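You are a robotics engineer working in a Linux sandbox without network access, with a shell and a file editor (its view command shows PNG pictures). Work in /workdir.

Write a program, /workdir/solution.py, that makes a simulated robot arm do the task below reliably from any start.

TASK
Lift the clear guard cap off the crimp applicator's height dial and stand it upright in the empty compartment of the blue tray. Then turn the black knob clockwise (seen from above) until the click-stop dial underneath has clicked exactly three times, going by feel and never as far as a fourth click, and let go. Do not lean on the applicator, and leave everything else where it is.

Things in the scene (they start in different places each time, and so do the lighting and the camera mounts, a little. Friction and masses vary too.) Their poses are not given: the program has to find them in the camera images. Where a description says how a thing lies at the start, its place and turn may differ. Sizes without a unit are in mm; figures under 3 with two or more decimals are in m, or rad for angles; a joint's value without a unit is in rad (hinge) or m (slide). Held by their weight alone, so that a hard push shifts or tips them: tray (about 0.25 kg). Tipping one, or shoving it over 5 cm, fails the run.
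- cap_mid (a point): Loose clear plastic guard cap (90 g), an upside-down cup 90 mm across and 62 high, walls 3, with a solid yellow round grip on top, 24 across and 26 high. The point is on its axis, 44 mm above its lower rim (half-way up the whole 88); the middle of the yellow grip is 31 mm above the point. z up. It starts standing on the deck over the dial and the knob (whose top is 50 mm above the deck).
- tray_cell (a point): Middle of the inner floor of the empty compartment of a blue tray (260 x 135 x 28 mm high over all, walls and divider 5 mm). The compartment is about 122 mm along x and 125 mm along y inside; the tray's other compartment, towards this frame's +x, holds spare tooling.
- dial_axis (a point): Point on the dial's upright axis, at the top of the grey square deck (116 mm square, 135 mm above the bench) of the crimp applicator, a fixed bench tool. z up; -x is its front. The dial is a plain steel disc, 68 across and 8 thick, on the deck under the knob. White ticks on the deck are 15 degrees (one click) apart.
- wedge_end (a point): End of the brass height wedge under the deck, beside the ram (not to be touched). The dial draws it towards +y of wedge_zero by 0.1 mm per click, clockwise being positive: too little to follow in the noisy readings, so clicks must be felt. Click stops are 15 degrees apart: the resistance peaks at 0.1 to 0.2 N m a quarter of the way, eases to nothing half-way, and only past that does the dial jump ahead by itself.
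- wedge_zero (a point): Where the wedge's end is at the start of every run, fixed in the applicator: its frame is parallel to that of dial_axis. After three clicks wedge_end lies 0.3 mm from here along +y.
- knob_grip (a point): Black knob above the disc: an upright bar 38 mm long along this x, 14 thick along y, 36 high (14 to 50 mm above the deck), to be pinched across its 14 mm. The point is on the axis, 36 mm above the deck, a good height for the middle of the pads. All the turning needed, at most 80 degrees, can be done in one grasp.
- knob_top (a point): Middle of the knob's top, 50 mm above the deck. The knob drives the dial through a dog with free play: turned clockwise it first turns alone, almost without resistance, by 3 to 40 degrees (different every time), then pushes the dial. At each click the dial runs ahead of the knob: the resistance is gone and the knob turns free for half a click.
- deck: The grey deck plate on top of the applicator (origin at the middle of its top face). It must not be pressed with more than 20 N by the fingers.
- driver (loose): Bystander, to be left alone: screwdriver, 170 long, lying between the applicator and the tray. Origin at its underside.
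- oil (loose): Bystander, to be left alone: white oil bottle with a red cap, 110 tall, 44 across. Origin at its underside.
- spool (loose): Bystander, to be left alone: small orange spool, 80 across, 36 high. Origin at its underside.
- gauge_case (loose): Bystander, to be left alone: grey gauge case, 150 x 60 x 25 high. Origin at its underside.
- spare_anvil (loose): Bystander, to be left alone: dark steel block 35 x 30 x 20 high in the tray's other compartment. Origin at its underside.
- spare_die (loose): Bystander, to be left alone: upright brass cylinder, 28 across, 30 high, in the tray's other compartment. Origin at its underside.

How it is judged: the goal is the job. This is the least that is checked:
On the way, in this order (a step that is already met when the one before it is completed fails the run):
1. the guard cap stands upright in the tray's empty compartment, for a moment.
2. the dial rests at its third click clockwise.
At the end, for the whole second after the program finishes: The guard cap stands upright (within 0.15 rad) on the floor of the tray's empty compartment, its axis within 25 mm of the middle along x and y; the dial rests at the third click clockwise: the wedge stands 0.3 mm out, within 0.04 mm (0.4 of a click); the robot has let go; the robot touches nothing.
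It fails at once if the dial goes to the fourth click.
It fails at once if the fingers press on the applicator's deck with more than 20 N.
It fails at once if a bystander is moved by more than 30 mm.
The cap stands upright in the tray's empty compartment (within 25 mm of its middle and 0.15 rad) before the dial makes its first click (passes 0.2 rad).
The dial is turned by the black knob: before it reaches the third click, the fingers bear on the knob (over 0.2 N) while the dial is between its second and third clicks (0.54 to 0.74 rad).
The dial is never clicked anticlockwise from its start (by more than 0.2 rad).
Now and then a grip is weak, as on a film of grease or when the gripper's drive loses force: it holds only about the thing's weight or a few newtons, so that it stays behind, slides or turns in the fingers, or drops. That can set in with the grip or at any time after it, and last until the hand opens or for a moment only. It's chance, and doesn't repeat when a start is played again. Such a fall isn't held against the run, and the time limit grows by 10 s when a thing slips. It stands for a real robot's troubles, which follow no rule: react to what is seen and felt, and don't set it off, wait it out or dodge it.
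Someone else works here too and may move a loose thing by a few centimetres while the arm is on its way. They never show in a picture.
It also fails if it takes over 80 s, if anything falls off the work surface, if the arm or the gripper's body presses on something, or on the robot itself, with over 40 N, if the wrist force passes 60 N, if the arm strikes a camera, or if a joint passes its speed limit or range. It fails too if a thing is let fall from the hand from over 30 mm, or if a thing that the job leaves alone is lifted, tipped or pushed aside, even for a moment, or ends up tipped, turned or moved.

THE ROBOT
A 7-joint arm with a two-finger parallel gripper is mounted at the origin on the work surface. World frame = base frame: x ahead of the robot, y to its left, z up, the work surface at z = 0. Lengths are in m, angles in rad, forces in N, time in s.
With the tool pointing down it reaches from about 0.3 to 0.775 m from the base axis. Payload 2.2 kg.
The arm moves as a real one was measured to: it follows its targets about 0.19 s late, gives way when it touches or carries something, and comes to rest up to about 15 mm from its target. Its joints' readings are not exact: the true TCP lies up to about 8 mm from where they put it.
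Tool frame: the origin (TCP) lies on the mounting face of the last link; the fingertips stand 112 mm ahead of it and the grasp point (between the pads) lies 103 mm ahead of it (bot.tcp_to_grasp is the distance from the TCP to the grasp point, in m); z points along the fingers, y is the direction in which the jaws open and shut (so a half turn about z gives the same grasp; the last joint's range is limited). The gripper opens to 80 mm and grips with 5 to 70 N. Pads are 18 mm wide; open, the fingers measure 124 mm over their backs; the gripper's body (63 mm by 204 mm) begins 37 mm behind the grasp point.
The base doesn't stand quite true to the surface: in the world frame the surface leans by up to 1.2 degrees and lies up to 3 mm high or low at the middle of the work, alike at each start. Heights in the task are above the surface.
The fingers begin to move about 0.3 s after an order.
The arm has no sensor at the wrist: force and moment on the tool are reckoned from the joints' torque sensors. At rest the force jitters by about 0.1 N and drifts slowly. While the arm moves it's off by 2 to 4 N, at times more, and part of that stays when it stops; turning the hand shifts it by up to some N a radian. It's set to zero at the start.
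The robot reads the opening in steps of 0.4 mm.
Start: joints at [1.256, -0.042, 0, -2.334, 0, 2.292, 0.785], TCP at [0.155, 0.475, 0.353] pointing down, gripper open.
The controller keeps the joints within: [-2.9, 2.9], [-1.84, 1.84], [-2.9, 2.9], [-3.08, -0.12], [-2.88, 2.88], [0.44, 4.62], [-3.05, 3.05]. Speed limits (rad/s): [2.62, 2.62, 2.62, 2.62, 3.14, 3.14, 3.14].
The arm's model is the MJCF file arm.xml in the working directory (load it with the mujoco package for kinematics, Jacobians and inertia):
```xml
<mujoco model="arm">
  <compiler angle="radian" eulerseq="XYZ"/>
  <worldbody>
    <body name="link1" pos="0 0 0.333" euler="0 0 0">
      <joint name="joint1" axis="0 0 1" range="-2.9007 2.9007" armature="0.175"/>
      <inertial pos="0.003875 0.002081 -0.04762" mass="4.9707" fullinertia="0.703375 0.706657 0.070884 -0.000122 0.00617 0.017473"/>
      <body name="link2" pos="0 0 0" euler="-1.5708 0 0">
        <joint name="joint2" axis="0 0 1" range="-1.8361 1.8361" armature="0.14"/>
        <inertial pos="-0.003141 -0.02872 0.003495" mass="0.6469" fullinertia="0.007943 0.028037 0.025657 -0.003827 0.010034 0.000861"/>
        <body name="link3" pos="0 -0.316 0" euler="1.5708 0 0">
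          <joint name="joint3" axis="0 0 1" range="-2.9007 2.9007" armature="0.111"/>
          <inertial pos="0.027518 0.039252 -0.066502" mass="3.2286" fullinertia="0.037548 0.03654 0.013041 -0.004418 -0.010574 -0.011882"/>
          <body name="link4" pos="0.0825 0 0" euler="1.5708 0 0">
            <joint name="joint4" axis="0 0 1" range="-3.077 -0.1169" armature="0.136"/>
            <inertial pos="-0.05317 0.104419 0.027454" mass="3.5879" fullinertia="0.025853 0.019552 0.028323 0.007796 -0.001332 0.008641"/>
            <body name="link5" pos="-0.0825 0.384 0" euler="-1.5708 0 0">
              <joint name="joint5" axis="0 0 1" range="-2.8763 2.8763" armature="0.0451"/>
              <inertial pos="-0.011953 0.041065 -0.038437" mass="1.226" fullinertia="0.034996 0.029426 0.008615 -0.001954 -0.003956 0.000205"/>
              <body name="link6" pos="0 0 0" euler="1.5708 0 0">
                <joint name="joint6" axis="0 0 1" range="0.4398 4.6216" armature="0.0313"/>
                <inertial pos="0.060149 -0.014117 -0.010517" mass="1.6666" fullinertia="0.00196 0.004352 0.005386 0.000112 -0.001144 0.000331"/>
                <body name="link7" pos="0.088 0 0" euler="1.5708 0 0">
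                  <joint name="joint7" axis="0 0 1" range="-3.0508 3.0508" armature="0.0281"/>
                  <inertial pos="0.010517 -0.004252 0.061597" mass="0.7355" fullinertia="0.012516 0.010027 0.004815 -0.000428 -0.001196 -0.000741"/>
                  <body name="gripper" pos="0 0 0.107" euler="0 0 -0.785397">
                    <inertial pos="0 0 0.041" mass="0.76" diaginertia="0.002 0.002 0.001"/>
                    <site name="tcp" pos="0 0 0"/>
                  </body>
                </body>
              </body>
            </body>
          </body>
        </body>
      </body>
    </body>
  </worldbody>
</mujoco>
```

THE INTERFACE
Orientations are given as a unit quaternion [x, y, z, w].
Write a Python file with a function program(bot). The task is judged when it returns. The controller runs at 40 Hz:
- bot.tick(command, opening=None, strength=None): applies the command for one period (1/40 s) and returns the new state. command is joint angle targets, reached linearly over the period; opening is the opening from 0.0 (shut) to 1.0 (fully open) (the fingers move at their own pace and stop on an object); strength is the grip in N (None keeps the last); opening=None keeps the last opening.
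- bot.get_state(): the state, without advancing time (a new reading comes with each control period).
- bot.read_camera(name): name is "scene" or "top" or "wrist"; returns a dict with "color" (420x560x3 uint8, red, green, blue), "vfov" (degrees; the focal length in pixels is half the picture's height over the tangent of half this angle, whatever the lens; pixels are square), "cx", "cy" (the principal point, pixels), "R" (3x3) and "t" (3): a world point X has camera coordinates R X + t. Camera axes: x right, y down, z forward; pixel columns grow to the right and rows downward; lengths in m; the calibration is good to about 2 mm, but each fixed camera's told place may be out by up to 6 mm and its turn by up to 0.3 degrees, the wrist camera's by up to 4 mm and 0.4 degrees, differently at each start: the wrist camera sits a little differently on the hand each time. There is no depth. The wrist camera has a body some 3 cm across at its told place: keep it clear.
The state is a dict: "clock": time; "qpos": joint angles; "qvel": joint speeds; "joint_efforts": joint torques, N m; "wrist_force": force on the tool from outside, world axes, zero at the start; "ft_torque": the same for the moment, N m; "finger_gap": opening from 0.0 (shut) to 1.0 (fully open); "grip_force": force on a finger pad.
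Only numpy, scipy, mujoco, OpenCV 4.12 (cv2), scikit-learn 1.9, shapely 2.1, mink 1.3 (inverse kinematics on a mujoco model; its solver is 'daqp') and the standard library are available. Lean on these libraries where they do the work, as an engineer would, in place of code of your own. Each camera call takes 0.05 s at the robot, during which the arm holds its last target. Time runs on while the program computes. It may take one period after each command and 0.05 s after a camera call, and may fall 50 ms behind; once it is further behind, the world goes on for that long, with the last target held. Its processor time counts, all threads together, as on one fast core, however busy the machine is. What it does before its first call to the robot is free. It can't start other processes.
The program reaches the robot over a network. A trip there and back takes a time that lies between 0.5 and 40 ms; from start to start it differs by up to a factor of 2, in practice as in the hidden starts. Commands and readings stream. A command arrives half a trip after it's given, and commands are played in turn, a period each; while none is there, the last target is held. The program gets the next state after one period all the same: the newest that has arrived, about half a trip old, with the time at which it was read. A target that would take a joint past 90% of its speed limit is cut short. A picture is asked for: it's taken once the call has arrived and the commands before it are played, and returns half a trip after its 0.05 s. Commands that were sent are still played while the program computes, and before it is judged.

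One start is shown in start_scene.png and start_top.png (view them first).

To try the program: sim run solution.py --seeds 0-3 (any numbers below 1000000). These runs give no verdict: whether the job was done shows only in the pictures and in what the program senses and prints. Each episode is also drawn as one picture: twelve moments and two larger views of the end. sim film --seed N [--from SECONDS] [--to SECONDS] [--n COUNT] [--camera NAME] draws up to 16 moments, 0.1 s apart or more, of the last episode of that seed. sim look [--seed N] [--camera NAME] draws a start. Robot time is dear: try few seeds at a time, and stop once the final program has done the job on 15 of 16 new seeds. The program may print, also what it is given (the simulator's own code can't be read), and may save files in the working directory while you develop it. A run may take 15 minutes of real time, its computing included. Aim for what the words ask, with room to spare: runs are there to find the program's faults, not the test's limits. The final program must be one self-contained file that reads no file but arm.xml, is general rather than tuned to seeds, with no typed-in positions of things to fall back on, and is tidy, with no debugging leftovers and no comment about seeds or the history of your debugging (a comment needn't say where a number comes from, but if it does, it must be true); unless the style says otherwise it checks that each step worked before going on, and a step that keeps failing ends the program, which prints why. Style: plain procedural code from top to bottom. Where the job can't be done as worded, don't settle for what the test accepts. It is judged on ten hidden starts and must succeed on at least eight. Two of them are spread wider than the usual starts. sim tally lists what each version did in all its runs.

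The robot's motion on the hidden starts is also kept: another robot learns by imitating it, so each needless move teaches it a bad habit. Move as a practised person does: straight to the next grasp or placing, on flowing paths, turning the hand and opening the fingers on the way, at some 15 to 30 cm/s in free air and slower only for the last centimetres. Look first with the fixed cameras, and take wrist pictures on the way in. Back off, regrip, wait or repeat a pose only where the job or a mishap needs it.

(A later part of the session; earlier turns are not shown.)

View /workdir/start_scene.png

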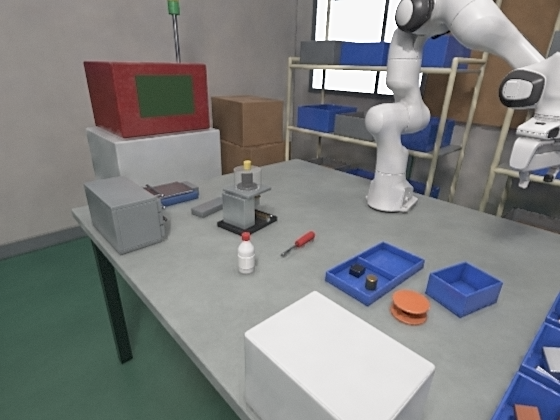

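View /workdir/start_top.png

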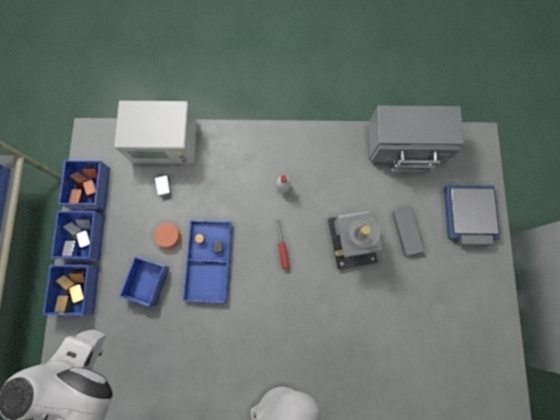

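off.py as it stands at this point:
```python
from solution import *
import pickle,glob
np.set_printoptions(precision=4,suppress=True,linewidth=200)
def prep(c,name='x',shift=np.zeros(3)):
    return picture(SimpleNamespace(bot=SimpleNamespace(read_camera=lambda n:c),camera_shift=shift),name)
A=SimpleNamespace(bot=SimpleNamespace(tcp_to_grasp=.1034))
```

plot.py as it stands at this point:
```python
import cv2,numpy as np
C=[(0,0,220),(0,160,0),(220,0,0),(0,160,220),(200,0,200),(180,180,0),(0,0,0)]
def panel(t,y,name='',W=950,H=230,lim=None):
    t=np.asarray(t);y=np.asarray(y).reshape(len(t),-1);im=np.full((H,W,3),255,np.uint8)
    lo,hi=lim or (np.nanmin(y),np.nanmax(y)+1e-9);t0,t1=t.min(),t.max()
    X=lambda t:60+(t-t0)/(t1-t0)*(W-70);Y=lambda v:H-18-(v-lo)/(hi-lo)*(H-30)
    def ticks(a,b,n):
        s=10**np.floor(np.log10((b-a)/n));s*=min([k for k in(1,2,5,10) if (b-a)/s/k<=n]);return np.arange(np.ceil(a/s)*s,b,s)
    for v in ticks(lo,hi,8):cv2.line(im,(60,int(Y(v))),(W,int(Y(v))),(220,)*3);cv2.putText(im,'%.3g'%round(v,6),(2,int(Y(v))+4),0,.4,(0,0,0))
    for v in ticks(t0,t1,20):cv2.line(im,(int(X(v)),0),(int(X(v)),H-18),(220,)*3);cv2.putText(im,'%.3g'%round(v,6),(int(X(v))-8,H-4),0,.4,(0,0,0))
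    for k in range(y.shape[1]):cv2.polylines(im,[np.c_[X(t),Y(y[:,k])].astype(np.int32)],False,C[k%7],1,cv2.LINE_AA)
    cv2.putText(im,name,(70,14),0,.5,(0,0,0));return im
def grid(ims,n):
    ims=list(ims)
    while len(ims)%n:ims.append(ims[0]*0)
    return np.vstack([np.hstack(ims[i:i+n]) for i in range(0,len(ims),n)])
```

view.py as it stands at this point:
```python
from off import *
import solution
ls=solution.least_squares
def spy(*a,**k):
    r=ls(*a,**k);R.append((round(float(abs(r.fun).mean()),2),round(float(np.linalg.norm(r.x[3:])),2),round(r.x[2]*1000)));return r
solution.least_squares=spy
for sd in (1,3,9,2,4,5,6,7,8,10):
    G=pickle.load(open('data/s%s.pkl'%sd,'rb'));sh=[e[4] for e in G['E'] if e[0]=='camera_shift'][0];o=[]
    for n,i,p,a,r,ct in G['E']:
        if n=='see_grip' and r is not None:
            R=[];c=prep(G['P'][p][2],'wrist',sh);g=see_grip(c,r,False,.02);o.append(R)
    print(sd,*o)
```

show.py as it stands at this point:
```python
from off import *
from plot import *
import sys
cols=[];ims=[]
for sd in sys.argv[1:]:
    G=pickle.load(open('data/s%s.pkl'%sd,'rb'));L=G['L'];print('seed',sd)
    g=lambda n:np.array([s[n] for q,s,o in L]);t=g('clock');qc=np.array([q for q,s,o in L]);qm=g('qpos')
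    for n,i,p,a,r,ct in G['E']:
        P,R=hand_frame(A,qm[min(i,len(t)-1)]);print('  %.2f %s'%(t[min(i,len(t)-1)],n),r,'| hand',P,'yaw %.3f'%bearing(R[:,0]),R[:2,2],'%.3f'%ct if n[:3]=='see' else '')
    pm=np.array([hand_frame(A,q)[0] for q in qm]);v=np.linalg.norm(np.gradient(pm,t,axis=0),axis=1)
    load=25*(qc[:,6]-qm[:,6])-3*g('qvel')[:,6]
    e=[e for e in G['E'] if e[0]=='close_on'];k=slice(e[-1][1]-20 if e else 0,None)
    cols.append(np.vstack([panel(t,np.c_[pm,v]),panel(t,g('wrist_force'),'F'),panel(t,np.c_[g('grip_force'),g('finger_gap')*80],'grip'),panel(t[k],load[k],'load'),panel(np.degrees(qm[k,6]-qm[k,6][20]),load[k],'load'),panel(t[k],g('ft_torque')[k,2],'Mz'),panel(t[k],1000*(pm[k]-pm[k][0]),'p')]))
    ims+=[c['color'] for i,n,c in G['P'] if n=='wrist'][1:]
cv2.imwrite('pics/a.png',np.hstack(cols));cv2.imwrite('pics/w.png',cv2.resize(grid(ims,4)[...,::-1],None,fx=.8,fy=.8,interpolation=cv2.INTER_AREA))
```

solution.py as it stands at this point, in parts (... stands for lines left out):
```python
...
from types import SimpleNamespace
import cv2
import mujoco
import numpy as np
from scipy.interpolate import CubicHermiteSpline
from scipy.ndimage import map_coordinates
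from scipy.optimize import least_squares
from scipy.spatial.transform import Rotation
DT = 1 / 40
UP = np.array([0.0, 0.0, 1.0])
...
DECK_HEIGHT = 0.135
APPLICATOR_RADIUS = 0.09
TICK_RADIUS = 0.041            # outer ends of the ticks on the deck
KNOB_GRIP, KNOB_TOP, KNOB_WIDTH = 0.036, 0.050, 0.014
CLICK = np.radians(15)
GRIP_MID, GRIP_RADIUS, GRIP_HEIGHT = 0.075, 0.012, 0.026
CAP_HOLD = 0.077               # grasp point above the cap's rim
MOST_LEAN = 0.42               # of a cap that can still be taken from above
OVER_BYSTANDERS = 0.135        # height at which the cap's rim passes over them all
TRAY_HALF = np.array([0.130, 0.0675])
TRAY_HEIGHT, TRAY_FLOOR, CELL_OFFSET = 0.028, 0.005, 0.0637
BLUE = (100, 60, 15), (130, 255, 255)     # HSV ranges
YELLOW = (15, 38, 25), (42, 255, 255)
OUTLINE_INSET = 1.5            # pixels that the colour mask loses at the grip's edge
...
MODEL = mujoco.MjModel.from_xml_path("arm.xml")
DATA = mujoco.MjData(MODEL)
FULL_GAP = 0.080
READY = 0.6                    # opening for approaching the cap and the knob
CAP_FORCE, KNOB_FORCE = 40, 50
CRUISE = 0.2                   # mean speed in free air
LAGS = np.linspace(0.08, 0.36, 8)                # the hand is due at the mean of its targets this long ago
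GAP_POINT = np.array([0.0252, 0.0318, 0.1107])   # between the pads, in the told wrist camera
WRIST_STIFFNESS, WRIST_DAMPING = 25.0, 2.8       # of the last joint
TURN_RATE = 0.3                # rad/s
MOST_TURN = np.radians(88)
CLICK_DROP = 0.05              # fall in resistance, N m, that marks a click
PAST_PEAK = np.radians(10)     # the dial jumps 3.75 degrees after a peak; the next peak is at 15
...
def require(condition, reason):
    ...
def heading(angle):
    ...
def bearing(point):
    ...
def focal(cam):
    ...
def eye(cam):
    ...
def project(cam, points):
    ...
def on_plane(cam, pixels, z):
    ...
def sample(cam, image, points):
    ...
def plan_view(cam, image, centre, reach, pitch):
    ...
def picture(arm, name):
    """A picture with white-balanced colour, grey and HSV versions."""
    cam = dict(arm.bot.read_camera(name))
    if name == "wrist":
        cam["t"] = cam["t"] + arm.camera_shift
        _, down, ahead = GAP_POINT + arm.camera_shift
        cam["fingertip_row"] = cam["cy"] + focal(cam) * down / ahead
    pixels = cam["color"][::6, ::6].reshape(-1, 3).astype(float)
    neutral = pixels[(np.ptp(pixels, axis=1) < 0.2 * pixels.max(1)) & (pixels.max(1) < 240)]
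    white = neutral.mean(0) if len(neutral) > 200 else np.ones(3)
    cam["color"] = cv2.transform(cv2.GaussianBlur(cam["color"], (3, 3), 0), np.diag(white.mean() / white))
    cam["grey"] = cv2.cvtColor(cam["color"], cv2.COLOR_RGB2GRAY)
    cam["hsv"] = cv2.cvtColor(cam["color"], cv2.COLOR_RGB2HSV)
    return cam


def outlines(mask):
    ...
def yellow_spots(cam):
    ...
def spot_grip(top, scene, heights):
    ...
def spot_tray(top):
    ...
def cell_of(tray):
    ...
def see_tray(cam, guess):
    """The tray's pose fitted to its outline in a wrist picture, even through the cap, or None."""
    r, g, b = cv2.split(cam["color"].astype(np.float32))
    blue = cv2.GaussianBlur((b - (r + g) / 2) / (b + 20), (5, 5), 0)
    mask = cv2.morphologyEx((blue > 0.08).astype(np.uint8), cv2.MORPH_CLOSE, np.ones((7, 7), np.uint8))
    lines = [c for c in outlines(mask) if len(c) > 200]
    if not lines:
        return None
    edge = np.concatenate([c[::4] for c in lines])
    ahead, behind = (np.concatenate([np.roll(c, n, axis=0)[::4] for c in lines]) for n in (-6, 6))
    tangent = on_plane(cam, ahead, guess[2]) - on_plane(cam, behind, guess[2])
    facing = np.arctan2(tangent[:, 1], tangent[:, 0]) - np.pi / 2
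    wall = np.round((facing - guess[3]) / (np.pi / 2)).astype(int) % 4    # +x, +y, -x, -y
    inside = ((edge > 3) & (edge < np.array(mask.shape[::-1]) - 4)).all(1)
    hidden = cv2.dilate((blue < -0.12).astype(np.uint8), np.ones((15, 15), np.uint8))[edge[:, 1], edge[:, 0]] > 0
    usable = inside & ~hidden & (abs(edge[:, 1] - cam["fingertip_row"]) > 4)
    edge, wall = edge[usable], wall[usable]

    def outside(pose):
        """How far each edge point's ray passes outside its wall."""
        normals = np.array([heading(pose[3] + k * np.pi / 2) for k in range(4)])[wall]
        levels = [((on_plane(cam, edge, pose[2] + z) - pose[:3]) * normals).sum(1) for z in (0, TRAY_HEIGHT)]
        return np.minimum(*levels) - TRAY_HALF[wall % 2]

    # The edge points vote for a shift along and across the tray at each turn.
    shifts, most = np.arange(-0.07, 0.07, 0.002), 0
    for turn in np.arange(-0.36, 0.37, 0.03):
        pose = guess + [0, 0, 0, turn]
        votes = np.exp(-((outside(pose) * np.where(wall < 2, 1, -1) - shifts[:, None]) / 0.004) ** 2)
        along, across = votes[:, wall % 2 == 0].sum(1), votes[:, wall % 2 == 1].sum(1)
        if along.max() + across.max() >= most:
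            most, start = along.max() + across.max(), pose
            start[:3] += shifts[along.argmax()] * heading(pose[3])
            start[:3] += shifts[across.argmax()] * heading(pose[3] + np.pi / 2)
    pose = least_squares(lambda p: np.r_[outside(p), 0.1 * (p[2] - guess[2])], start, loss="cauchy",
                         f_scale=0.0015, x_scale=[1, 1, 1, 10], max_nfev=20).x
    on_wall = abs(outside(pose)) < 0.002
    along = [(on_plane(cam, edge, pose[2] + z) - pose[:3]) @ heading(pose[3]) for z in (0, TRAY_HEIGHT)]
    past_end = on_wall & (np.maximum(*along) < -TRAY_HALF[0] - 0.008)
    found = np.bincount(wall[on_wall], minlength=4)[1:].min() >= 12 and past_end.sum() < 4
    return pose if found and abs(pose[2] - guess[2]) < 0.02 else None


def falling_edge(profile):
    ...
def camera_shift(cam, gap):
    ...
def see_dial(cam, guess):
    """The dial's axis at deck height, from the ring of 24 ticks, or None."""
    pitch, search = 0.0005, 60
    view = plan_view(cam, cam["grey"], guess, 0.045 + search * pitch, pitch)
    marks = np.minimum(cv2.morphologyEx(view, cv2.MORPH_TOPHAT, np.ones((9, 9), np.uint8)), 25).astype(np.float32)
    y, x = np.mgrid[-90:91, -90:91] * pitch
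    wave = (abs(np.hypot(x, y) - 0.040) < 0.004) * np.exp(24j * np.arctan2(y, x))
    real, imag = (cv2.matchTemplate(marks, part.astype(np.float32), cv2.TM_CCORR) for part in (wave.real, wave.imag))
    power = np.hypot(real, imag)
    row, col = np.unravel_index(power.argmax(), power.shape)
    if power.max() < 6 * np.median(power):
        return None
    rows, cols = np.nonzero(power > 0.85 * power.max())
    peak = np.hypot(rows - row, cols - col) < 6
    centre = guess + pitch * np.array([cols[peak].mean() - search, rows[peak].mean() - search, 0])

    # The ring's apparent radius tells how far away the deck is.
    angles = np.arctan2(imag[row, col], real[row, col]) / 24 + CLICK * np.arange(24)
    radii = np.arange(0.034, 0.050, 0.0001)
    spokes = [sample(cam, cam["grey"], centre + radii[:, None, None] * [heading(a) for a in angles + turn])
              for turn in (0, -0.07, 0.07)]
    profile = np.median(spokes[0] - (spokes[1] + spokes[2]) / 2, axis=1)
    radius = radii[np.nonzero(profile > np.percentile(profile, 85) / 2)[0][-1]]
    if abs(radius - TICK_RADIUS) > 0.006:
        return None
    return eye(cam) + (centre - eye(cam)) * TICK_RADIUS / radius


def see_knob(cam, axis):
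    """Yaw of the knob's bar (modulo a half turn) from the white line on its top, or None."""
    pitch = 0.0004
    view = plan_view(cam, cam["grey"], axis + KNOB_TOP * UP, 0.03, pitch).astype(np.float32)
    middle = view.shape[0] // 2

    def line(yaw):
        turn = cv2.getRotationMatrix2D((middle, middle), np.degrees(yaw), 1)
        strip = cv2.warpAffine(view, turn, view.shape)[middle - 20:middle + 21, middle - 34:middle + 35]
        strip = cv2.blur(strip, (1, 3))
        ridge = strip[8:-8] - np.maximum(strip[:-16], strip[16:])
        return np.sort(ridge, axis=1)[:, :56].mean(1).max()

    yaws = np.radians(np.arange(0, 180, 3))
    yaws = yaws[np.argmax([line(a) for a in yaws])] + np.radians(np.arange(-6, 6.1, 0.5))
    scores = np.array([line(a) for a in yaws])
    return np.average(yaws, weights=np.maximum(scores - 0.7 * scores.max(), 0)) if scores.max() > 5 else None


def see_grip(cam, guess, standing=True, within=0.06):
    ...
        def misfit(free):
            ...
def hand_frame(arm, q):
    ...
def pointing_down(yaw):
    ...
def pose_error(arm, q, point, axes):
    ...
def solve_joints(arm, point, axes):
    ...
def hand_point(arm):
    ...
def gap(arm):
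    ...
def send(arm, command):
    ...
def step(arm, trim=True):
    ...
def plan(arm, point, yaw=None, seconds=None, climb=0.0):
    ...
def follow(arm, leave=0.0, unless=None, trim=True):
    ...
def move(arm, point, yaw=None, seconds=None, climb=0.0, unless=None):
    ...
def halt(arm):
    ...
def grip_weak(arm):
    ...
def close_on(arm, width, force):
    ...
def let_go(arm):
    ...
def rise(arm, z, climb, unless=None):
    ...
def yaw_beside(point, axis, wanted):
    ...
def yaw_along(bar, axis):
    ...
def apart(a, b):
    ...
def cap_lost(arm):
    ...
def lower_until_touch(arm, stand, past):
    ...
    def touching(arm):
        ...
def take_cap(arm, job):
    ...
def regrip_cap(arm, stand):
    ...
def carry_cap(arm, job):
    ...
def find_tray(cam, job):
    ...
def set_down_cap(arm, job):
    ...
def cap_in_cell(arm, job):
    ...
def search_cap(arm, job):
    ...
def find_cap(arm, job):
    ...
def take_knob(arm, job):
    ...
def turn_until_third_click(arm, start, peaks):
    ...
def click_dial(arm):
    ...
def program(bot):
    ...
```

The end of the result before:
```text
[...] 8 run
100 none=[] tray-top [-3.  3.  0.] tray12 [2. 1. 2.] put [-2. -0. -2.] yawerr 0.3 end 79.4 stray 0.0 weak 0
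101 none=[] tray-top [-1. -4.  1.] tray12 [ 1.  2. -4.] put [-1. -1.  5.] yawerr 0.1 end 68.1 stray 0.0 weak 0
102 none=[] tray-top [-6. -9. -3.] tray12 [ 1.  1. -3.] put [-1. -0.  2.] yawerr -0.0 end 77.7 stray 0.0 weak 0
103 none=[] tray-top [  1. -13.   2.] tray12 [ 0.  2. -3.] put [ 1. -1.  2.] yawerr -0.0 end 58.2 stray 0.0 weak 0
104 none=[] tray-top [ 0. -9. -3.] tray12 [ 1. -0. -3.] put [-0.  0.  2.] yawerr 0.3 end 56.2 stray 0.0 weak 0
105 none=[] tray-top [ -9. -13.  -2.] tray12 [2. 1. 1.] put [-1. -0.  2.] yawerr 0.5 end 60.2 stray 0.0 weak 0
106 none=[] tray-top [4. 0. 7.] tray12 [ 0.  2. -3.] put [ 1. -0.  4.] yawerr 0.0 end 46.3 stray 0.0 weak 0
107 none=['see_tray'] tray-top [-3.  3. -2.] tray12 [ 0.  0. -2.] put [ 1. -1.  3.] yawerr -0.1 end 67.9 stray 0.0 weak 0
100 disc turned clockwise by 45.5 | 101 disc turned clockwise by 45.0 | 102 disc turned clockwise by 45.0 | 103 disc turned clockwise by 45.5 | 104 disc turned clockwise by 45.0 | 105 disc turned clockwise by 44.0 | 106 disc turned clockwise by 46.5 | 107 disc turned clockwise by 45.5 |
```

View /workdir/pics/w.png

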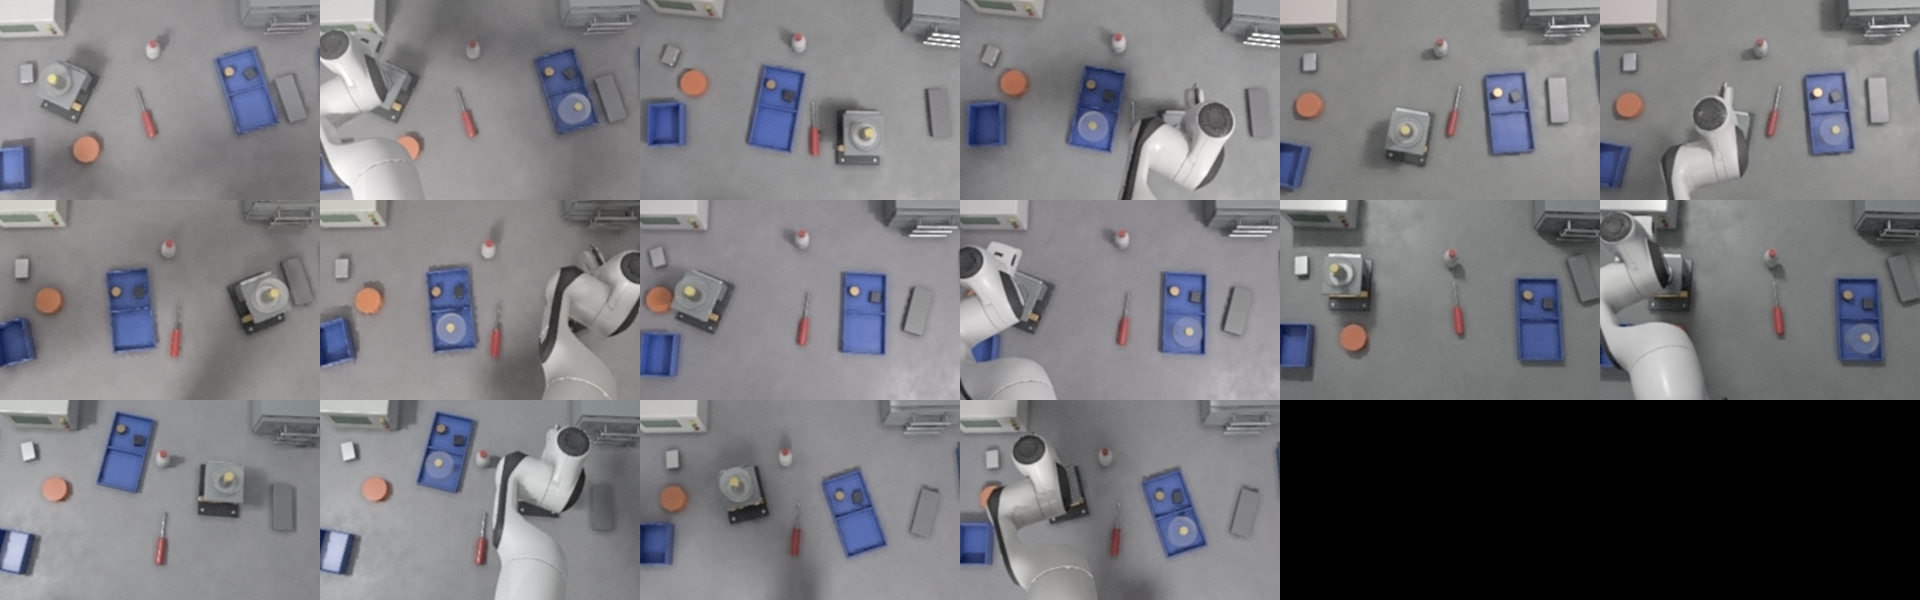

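```bash
cd /workdir; cat > view.py <<'E'
import off,solution,pickle,numpy as np,re
src=open('solution.py').read().replace("    if power.max() < 6","    M.append(('d',power.max()/np.median(power)))\n    if power.max() < 6").replace("    return np.average(yaws","    M.append(('k',scores.max()))\n    return np.average(yaws").replace("    found = np.bincount","    M.append(('t',np.bincount(wall[on_wall], minlength=4)[1:].min()))\n    found = np.bincount")
N={'M':[]};exec(src,N)
for sd in list(range(1,11))+list(range(100,108)):
    G=pickle.load(open('data/s%s.pkl'%sd,'rb'));sh=[e[4] for e in G['E'] if e[0]=='camera_shift'][0];N['M'].clear()
    for n,i,p,a,r,ct in G['E']:
        if n in('see_dial','see_knob','see_tray'):N[n](off.prep(G['P'][p][2],'wrist',sh),a[0])
    print(sd,*['%s%d'%m for m in N['M']])
E
python view.py; sed -n '/^# -* moving/,/^# -* the dial/p' solution.py; awk 'length>120' solution.py
```

```text
1 d10 d9 k66
2 d10 d8 k89 t37 t52 t47 d11 k145 d10 k143
3 d11 d9 k73
4 d9 d7 k36 t43 t53 d10 k107 d9 k100
5 d10 d10 k73 t46 t36 t49 d11 k122 d9 k126
6 d10 d8 k66 t38 t56 d9 k131 d9 k127
7 d11 d10 k80 t43 t41 t44 d11 k124 d9 k103
8 d12 d10 k51 t37 t46 t39 t48 t48 t43 t45 t52 t24 d11 k109 d9 k92
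9 d10 d9 k66 t42 t45 t37 d10 k94 d10 k100
10 d10 d10 k90 t39 t50 d11 k137 d10 k136
100 d9 d10 k58 t41 t52 t31 d9 k107 d9 k104
101 d9 d9 k64 t44 t54 t37 d9 k80 d9 k100
102 d10 d9 k70 t44 t49 t23 d11 k138 d9 k131
103 d9 d8 k36 t42 t49 t23 d10 k104 d10 k92
104 d11 d9 k83 t43 t54 t28 d9 k132 d8 k123
105 d9 d10 k79 t33 t47 t67 d7 k42 d8 k41
106 d9 d8 k67 t44 t44 t44 d9 k103 d8 k105
107 d10 d8 k50 t43 t53 t27 d8 k99 d8 k65
# ---------------------------------------------------------------- moving

def hand_frame(arm, q):
    DATA.qpos[:] = q
    mujoco.mj_kinematics(MODEL, DATA)
    mujoco.mj_comPos(MODEL, DATA)
    axes = DATA.site_xmat[0].reshape(3, 3).copy()
    return DATA.site_xpos[0] + arm.bot.tcp_to_grasp * axes[:, 2], axes


def pointing_down(yaw):
    return np.c_[heading(yaw), heading(yaw - np.pi / 2), -UP]


def pose_error(arm, q, point, axes):
    at, facing = hand_frame(arm, q)
    return np.r_[point - at, Rotation.from_matrix(axes @ facing.T).as_rotvec()]


def solve_joints(arm, point, axes):
    """Newton steps from the last command; the third joint stays put, which keeps the elbow up."""
    q, free, jacobian = arm.command.copy(), [0, 1, 3, 4, 5, 6], np.zeros((6, 7))
    for _ in range(2):
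        error = pose_error(arm, q, point, axes)
        mujoco.mj_jac(MODEL, DATA, jacobian[:3], jacobian[3:], point - error[:3], MODEL.site_bodyid[0])
        q[free] += np.linalg.solve(jacobian[:, free], error)
    require(((q > MODEL.jnt_range[:, 0] + 0.02) & (q < MODEL.jnt_range[:, 1] - 0.02)).all()
            and abs(q - arm.command).max() < 0.1, "the next place is out of the arm's reach")
    return q


def hand_point(arm):
    return hand_frame(arm, arm.state["qpos"])[0]


def gap(arm):
    return arm.state["finger_gap"] * FULL_GAP


def send(arm, command):
    arm.command = command
    arm.state = arm.bot.tick(command, arm.opening, arm.strength)


def step(arm, trim=True):
    """Command arm.pose for one period. In slow free motion, trim out what friction leaves."""
    arm.trail = arm.trail[-24:] + [np.r_[arm.state["clock"], arm.pose]]
    trail = np.array(arm.trail)
    due = np.array([np.interp(arm.state["clock"] - LAGS, trail[:, 0], column) for column in trail.T[1:]])
    if trim:
        speed = np.linalg.norm((due[:, 0] - due[:, -1]) * [1, 1, 1, 0.2]) / np.ptp(LAGS)
        error = pose_error(arm, arm.state["qpos"], due.mean(1)[:3], pointing_down(due[3].mean()))
        limit = np.repeat([0.012, 0.06], 3)
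        arm.trim = np.clip(arm.trim + 2.5 * DT * error / (1 + (speed / 0.1) ** 4), -limit, limit)
    axes = Rotation.from_rotvec(arm.trim[3:]).as_matrix() @ pointing_down(arm.pose[3])
    send(arm, solve_joints(arm, arm.pose[:3] + arm.trim[:3], axes))


def plan(arm, point, yaw=None, seconds=None, climb=0.0):
    """A smooth path from the present pose and velocity, ending with vertical speed climb."""
    goal = np.r_[point, arm.pose[3] if yaw is None else yaw]
    if seconds is None:
        distance = np.linalg.norm(goal[:3] - arm.pose[:3])
        seconds = max(distance / CRUISE, 2.6 * np.sqrt(distance), abs(goal[3] - arm.pose[3]) / 1.0, 0.3)
    times = DT * np.arange(1, round(seconds / DT) + 1)
    curve = CubicHermiteSpline([0, times[-1]], [arm.pose, goal], [arm.velocity, [0, 0, climb, 0]])
    arm.path = list(zip(curve(times), curve(times, 1)))


def follow(arm, leave=0.0, unless=None, trim=True):
    """Play the path up to its last `leave` seconds. False if unless(arm) cut it short."""
    while len(arm.path) > round(leave / DT):
        arm.pose, arm.velocity = arm.path.pop(0)
        step(arm, trim)
        if unless and unless(arm):
            return False
    return True


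def move(arm, point, yaw=None, seconds=None, climb=0.0, unless=None):
    plan(arm, point, yaw, seconds, climb)
    return follow(arm, unless=unless)


def halt(arm):
    """Brake smoothly and let the hand come to rest."""
    ahead = arm.pose + 0.15 * arm.velocity
    move(arm, ahead[:3], ahead[3], 0.3)
    move(arm, ahead[:3], seconds=0.25)


def grip_weak(arm):
    return arm.state["grip_force"] < 0.5 * arm.strength


def close_on(arm, width, force):
    """Finish the path as the fingers close. True if they hold something of that width firmly."""
    follow(arm, leave=0.1)
    for _ in range(3):
        arm.opening, arm.strength = 0.0, force
        follow(arm)
        for _ in range(40):
            step(arm, trim=gap(arm) > width + 0.012)
            if not grip_weak(arm):
                break
        if abs(gap(arm) - width) > 0.004:
            return False
        if not grip_weak(arm):
            return True
        print("the grip is weak; closing again")
        let_go(arm)
    return False


def let_go(arm):
    """Open the fingers, playing what is left of the path meanwhile."""
    arm.opening, clear = READY, min(gap(arm) + 0.012, READY * FULL_GAP - 0.002)
    follow(arm, trim=False)
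    for _ in range(60):
        if gap(arm) > clear:
            return
        step(arm, trim=False)
    raise RuntimeError("the fingers do not open")


def rise(arm, z, climb, unless=None):
    """Straight up to height z, leaving it at speed climb."""
    seconds = max(1.7 * (z - arm.pose[2]) / max(climb, 0.12), 0.5)
    return move(arm, np.r_[arm.pose[:2], z], seconds=seconds, climb=climb, unless=unless)


def yaw_beside(point, axis, wanted):
    """The hand yaw nearest to the wanted one that keeps hand and camera off the applicator."""
    yaws = bearing(point) + np.arange(-1.9, 2.4, 0.05)
    ahead = np.array([(axis - point) @ heading(a) for a in yaws])
    aside = np.array([(axis - point) @ heading(a + np.pi / 2) for a in yaws])
    room = np.hypot(ahead - np.clip(ahead, -0.032, 0.09), aside - np.clip(aside, -0.102, 0.102)) - APPLICATOR_RADIUS
    return yaws[np.argmin(abs(yaws - wanted) + 200 * np.maximum(0.035 - room, 0))]


def yaw_along(bar, axis):
    """Of the two hand yaws along the knob's bar, the one that leaves the last joint room to turn."""
    lowest = bearing(axis) - 0.62
    return lowest + (bar - lowest) % np.pi


# ---------------------------------------------------------------- the cap

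def apart(a, b):
    return np.linalg.norm(a[:2] - b[:2])


def cap_lost(arm):
    return gap(arm) < 2 * GRIP_RADIUS - 0.006


def lower_until_touch(arm, stand, past):
    """Go down to `stand`, and at most `past` below it, until the hand is held up. Returns its height."""
    forces, heights = [], []

    def touching(arm):
        forces.append(arm.state["wrist_force"][2])
        heights.append(hand_point(arm)[2])
        stalled = len(heights) > 3 and heights[0] - heights[-1] > 0.004 and heights[-3] - heights[-1] < 0.0002
        pushed = forces[-1] > np.median(forces) + 4.5
        return cap_lost(arm) or (heights[-1] < stand[2] + 0.04 and (stalled or pushed))

    drop = arm.pose[2] - stand[2]
    if drop < 0.02 or move(arm, stand + 0.010 * UP, seconds=drop / 0.075, climb=-0.025, unless=touching):
        move(arm, stand - past * UP, seconds=(0.012 + past) / 0.025, climb=-0.025, unless=touching)
    arm.velocity = np.zeros(4)
    return heights[-1]


def take_cap(arm, job):
    """Come down over the yellow grip, homing in on it, and close on it."""
    seen = False
    for height, seconds, climb in ((0.035, 0.55, -0.065), (0.0, 0.9, 0.0)):
        follow(arm)
        cam = picture(arm, "wrist")
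        axis = None if job.disturbed else see_dial(cam, job.axis)
        if axis is not None:
            job.axis, job.grip[2] = axis, axis[2] + GRIP_MID
        grip = see_grip(cam, job.grip, standing=axis is not None)
        if grip is None and axis is not None and not seen:
            grip = axis + GRIP_MID * UP
        if grip is not None:
            job.grip, seen = grip, True
        require(seen or not job.disturbed, "the cap has fallen over and cannot be taken from above")
        if not seen:
            return False
        margin = 0.002 if axis is None else 0.0
        plan(arm, job.grip + (CAP_HOLD - GRIP_MID + height + margin) * UP, seconds=seconds, climb=climb)
    return close_on(arm, 2 * GRIP_RADIUS, CAP_FORCE)


def regrip_cap(arm, stand):
    """Put a weakly held cap back where it stood and take hold of it afresh."""
    print("the grip on the cap gave way; putting it back to take hold again")
    lower_until_touch(arm, stand, 0.004)
    if cap_lost(arm):
        return False
    plan(arm, stand, seconds=0.3)
    let_go(arm)
    return close_on(arm, 2 * GRIP_RADIUS, CAP_FORCE)


def carry_cap(arm, job):
    """Lift the cap clear, note how the knob lies, and swing over to above the compartment."""
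    start = arm.pose[:3].copy()
    clear = job.axis[2] + KNOB_TOP + 0.018 if apart(start, job.axis) < 0.18 else OVER_BYSTANDERS - 0.02
    regrips = 0
    while not rise(arm, max(start[2] + 0.05, clear + CAP_HOLD), 0.13, unless=grip_weak):
        regrips += 1
        require(regrips < 4, "the grip on the cap keeps giving way")
        halt(arm)
        if cap_lost(arm) or (grip_weak(arm) and not regrip_cap(arm, start)):
            return False
    if apart(start, job.axis) < 0.03:
        bar = see_knob(picture(arm, "wrist"), job.axis)
        if bar is not None:
            job.knob = yaw_along(bar, job.axis)
    cell = cell_of(job.tray)
    yaw = yaw_beside(cell, job.axis, (arm.pose[3] + job.knob) / 2)
    return move(arm, cell + (CAP_HOLD + OVER_BYSTANDERS) * UP, yaw, climb=-0.15, unless=cap_lost)


def find_tray(cam, job):
    """Update the tray's pose from a wrist picture; True if it was seen."""
    tray = see_tray(cam, job.tray)
    if tray is not None:
        job.tray = tray
    return tray is not None


def set_down_cap(arm, job):
    """Lower the cap into the compartment until it is felt to stand, and let go."""
    blocked_at = None
    for attempt in range(4):
        seen = find_tray(picture(arm, "wrist"), job)
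        if not move(arm, cell_of(job.tray) + (CAP_HOLD + 0.07) * UP, climb=-0.10, unless=cap_lost,
                    seconds=0.5 if attempt == 0 else 0.9):
            return False
        if find_tray(picture(arm, "wrist"), job) or seen or attempt > 0:
            stand = cell_of(job.tray) + CAP_HOLD * UP
            if apart(stand, arm.pose) > 0.012:
                move(arm, stand + 0.05 * UP, climb=-0.05)
            z = lower_until_touch(arm, stand, 0.015)
            if cap_lost(arm):
                return False
            # Stopping high twice at the same spot means that the cap has slid down in the fingers.
            if z < stand[2] + 0.014 or (blocked_at is not None and apart(stand, blocked_at) < 0.006):
                plan(arm, np.r_[arm.pose[:2], max(z - 0.001, arm.pose[2])], seconds=0.3)
                let_go(arm)
                job.grip = np.r_[hand_point(arm)[:2], stand[2] - CAP_HOLD + GRIP_MID]
                return True
            blocked_at = stand
        print("the compartment is not where expected; looking again")
        rise(arm, cell_of(job.tray)[2] + CAP_HOLD + OVER_BYSTANDERS, 0.0)
    raise RuntimeError("cannot find the floor of the tray's compartment")


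def cap_in_cell(arm, job):
    """Rise from the cap and see that it stands where it was let go, inside the compartment."""
    rise(arm, arm.pose[2] + 0.085, 0.2)
    for _ in range(2):
        cam = picture(arm, "wrist")
        find_tray(cam, job)
        grip = see_grip(cam, job.grip)
        if grip is not None and apart(grip, job.grip) < 0.012 and apart(grip, cell_of(job.tray)) < 0.02:
            return True
        halt(arm)
    return False


def search_cap(arm, job):
    """Where the grip is now, by the wrist camera or else by the fixed ones; None if unseen."""
    bench = (job.tray[2] + job.axis[2] - DECK_HEIGHT) / 2
    cam = picture(arm, "wrist")
    # The brass die looks much like the grip, so its compartment is blanked out.
    tooling = [job.tray[:3] + x * heading(job.tray[3]) + y * heading(job.tray[3] + np.pi / 2) + TRAY_HEIGHT * UP
               for x, y in TRAY_HALF * np.array([[0, -1], [1, -1], [1, 1], [0, 1]])]
    if ((np.array(tooling) - eye(cam)) @ cam["R"][2] > 0.02).all():
        cv2.fillConvexPoly(cam["hsv"], project(cam, np.array(tooling)).astype(np.int32), 0)
    for z in (job.axis[2], bench):
        grip = see_grip(cam, np.r_[arm.pose[:2], z + GRIP_MID], standing=False, within=0.2)
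        if grip is not None and -0.03 < grip[2] - z - GRIP_MID < 0.06:
            return np.r_[grip[:2], max(grip[2], z + GRIP_MID)]
    heights = bench + GRIP_MID + np.arange(-0.012, DECK_HEIGHT + 0.03, 0.004)
    return spot_grip(picture(arm, "top"), picture(arm, "scene"), heights)


def find_cap(arm, job):
    """After a miss or a slip: open the hand, find the cap again and head for it."""
    job.disturbed = True
    halt(arm)
    let_go(arm)
    over_all = job.axis[2] + GRIP_MID + 0.075
    if arm.pose[2] < over_all - 0.01:
        rise(arm, over_all, 0.0)
    grip = search_cap(arm, job)
    if grip is None:
        # Uncover the bench between the applicator and the tray.
        move(arm, 0.33 * heading(bearing(arm.pose) + np.copysign(0.6, arm.pose[1])) + over_all * UP)
        halt(arm)
        grip = search_cap(arm, job)
    require(grip is not None, "the cap is not to be seen standing anywhere")
    job.grip = grip
    yaw = arm.pose[3] if grip[2] > DECK_HEIGHT else yaw_beside(grip, job.axis, arm.pose[3])
    if apart(grip, arm.pose) > 0.03 or abs(yaw - arm.pose[3]) > 0.2:
        move(arm, np.r_[grip[:2], max(grip[2] + 0.09, job.axis[2] + 0.09)], yaw, climb=-0.06)
    plan(arm, grip + 0.065 * UP, yaw, climb=-0.06)


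# ---------------------------------------------------------------- the dial
```

```bash
cd /workdir; sed -i 's/if power.max() < 6 \*/if power.max() < 5 */; s|abs(goal\[3\] - arm.pose\[3\]) / 1.0|abs(goal[3] - arm.pose[3]) / YAW_RATE|; s/^CRUISE = 0.2  *# mean speed in free air/CRUISE, YAW_RATE = 0.2, 1.0    # mean speeds in free air, m\/s and rad\/s/' solution.py; grep -n "YAW_RATE\|power.max() <" solution.py; sim run solution.py --seeds 5000-5015 > final.txt; grep -v "^  printed\|drawn" final.txt | sed 's/(forces smoothed.*limit)//'
python - <<'E'
import re,cv2,numpy as np
from plot import grid
ims=[]
for l in open('final.txt'):
    m=re.match(r'seed (\d+) drawn, picture: (\S+)',l)
    if m:
        im=cv2.imread(m[2]);c=im[675+110:675+370,700:1100].copy();cv2.putText(c,m[1],(5,20),0,.6,(0,255,255),2);ims.append(c)
print(len(ims));cv2.imwrite('pics/w.png',grid(ims,4))
E
```

View /workdir/pics/w.png

```text
41:CRUISE, YAW_RATE = 0.2, 1.0    # mean speeds in free air, m/s and rad/s
245:    if power.max() < 5 * np.median(power):
381:        seconds = max(distance / CRUISE, 2.6 * np.sqrt(distance), abs(goal[3] - arm.pose[3]) / YAW_RATE, 0.3)
seed 5000: ran (23.87 s)
  peaks : {'wrist_N': 7.0, 'joint_speed': 0.41}
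    clicks felt at [18.3 33.5 48.3] degrees
    done: the cap is in the tray and the dial has clicked three times
seed 5001: ran (24.18 s)
  peaks : {'wrist_N': 6.92, 'joint_speed': 0.3}
    clicks felt at [ 9.7 24.8 39.8] degrees
    done: the cap is in the tray and the dial has clicked three times
seed 5002: ran (22.87 s)
  peaks : {'wrist_N': 5.89, 'joint_speed': 0.39}
    clicks felt at [27.3 42.4 57.2] degrees
    done: the cap is in the tray and the dial has clicked three times
seed 5003: ran (23.74 s)
  peaks : {'wrist_N': 7.01, 'joint_speed': 0.39}
    clicks felt at [33.2 48.  63. ] degrees
    done: the cap is in the tray and the dial has clicked three times
seed 5004: ran (24.08 s)
  peaks : {'wrist_N': 4.39, 'joint_speed': 0.35}
    clicks felt at [ 8.5 23.5 38.4] degrees
    done: the cap is in the tray and the dial has clicked three times
seed 5005: ran (25.81 s)
  peaks : {'wrist_N': 3.55, 'joint_speed': 0.33}
    clicks felt at [17.9 33.1 47.9] degrees
    done: the cap is in the tray and the dial has clicked three times
seed 5006: ran (22.16 s)
  peaks : {'wrist_N': 7.12, 'joint_speed': 0.44}
    clicks felt at [19.7 34.7 49.3] degrees
    done: the cap is in the tray and the dial has clicked three times
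seed 5007: ran (25.26 s)
  peaks : {'wrist_N': 3.21, 'joint_speed': 0.31}
    clicks felt at [39.2 54.1 69.1] degrees
    done: the cap is in the tray and the dial has clicked three times
seed 5008: ran (21.89 s)
  peaks : {'wrist_N': 7.47, 'joint_speed': 0.44}
    clicks felt at [12.8 27.9 42.9] degrees
    done: the cap is in the tray and the dial has clicked three times
seed 5009: ran (25.18 s)
  peaks : {'wrist_N': 4.49, 'joint_speed': 0.32}
    clicks felt at [15. 30. 45.] degrees
    done: the cap is in the tray and the dial has clicked three times
seed 5010: ran (24.05 s)
  peaks : {'wrist_N': 6.62, 'joint_speed': 0.39}
    clicks felt at [ 8.  23.1 38.1] degrees
    done: the cap is in the tray and the dial has clicked three times
seed 5011: ran (22.28 s)
  peaks : {'wrist_N': 7.24, 'joint_speed': 0.48}
    clicks felt at [34.5 49.5 64.6] degrees
    done: the cap is in the tray and the dial has clicked three times
seed 5012: ran (22.37 s)
  peaks : {'wrist_N': 7.23, 'joint_speed': 0.43}
    clicks felt at [26.4 41.4 56.5] degrees
    done: the cap is in the tray and the dial has clicked three times
seed 5013: ran (24.18 s)
  peaks : {'wrist_N': 7.35, 'joint_speed': 0.39}
    clicks felt at [38.3 53.3 68.2] degrees
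    done: the cap is in the tray and the dial has clicked three times
seed 5014: ran (20.03 s)
  peaks : {'wrist_N': 7.66, 'joint_speed': 0.54}
    clicks felt at [11.1 25.9 40.8] degrees
    done: the cap is in the tray and the dial has clicked three times
seed 5015: ran (23.03 s)
  peaks : {'wrist_N': 5.87, 'joint_speed': 0.34}
    clicks felt at [ 8.  23.  38.1] degrees
    done: the cap is in the tray and the dial has clicked three times
16 run
16
```

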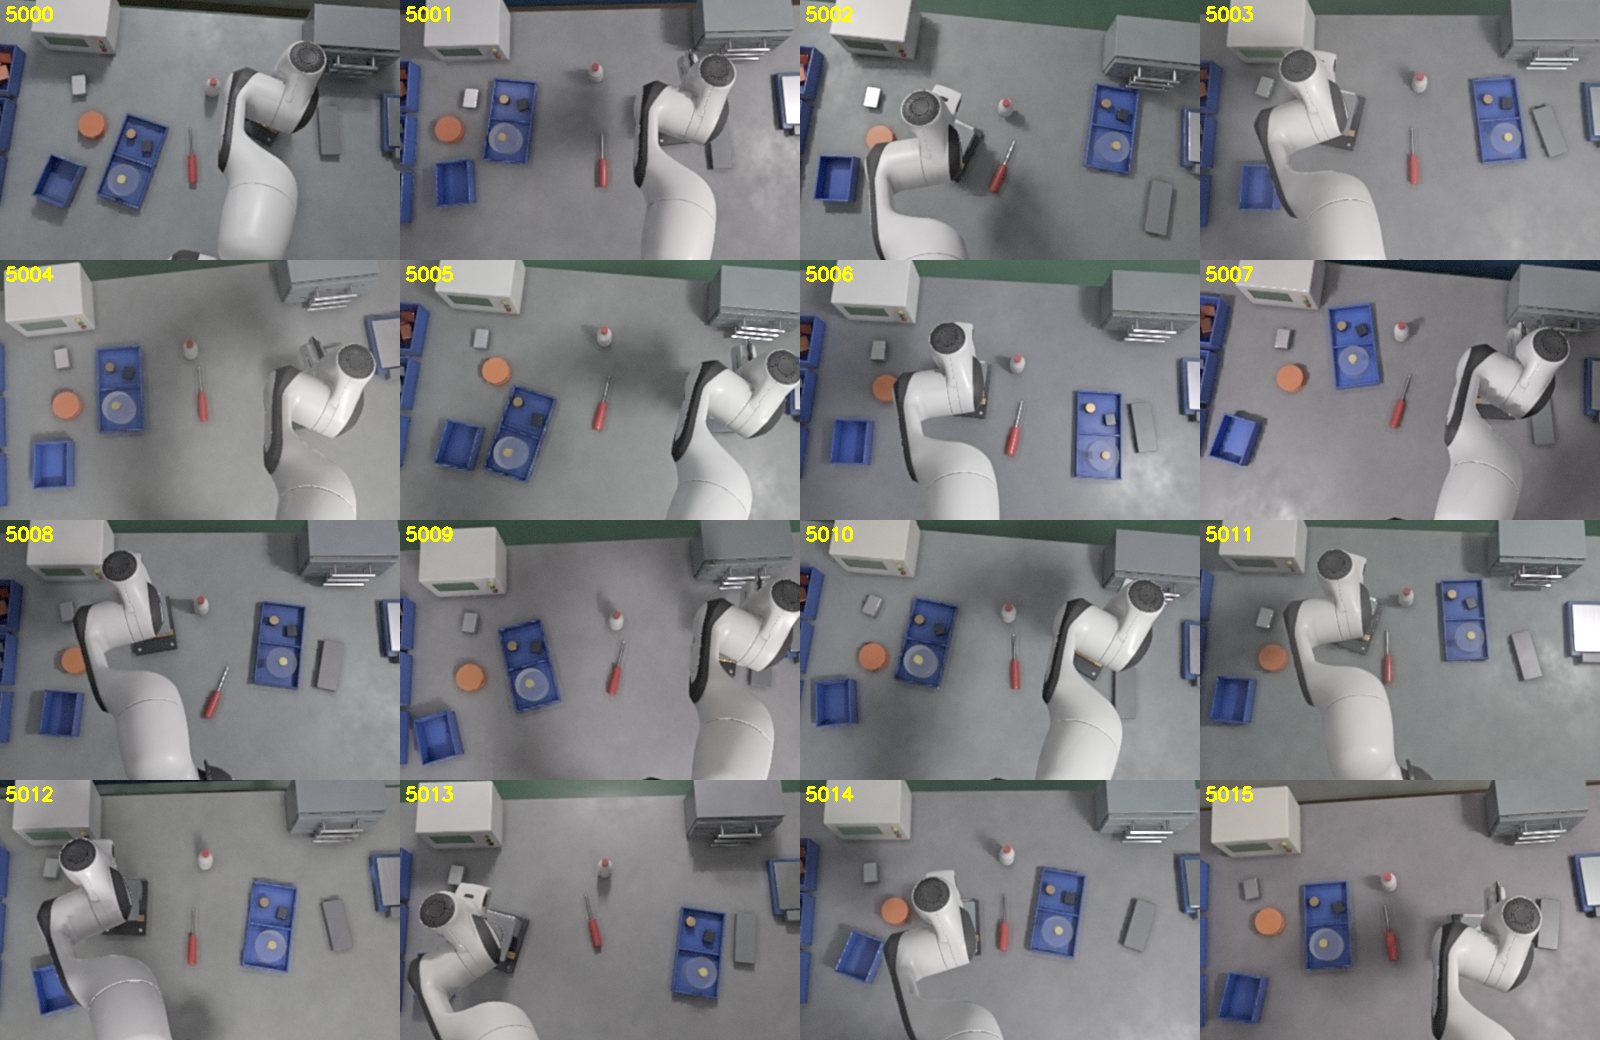

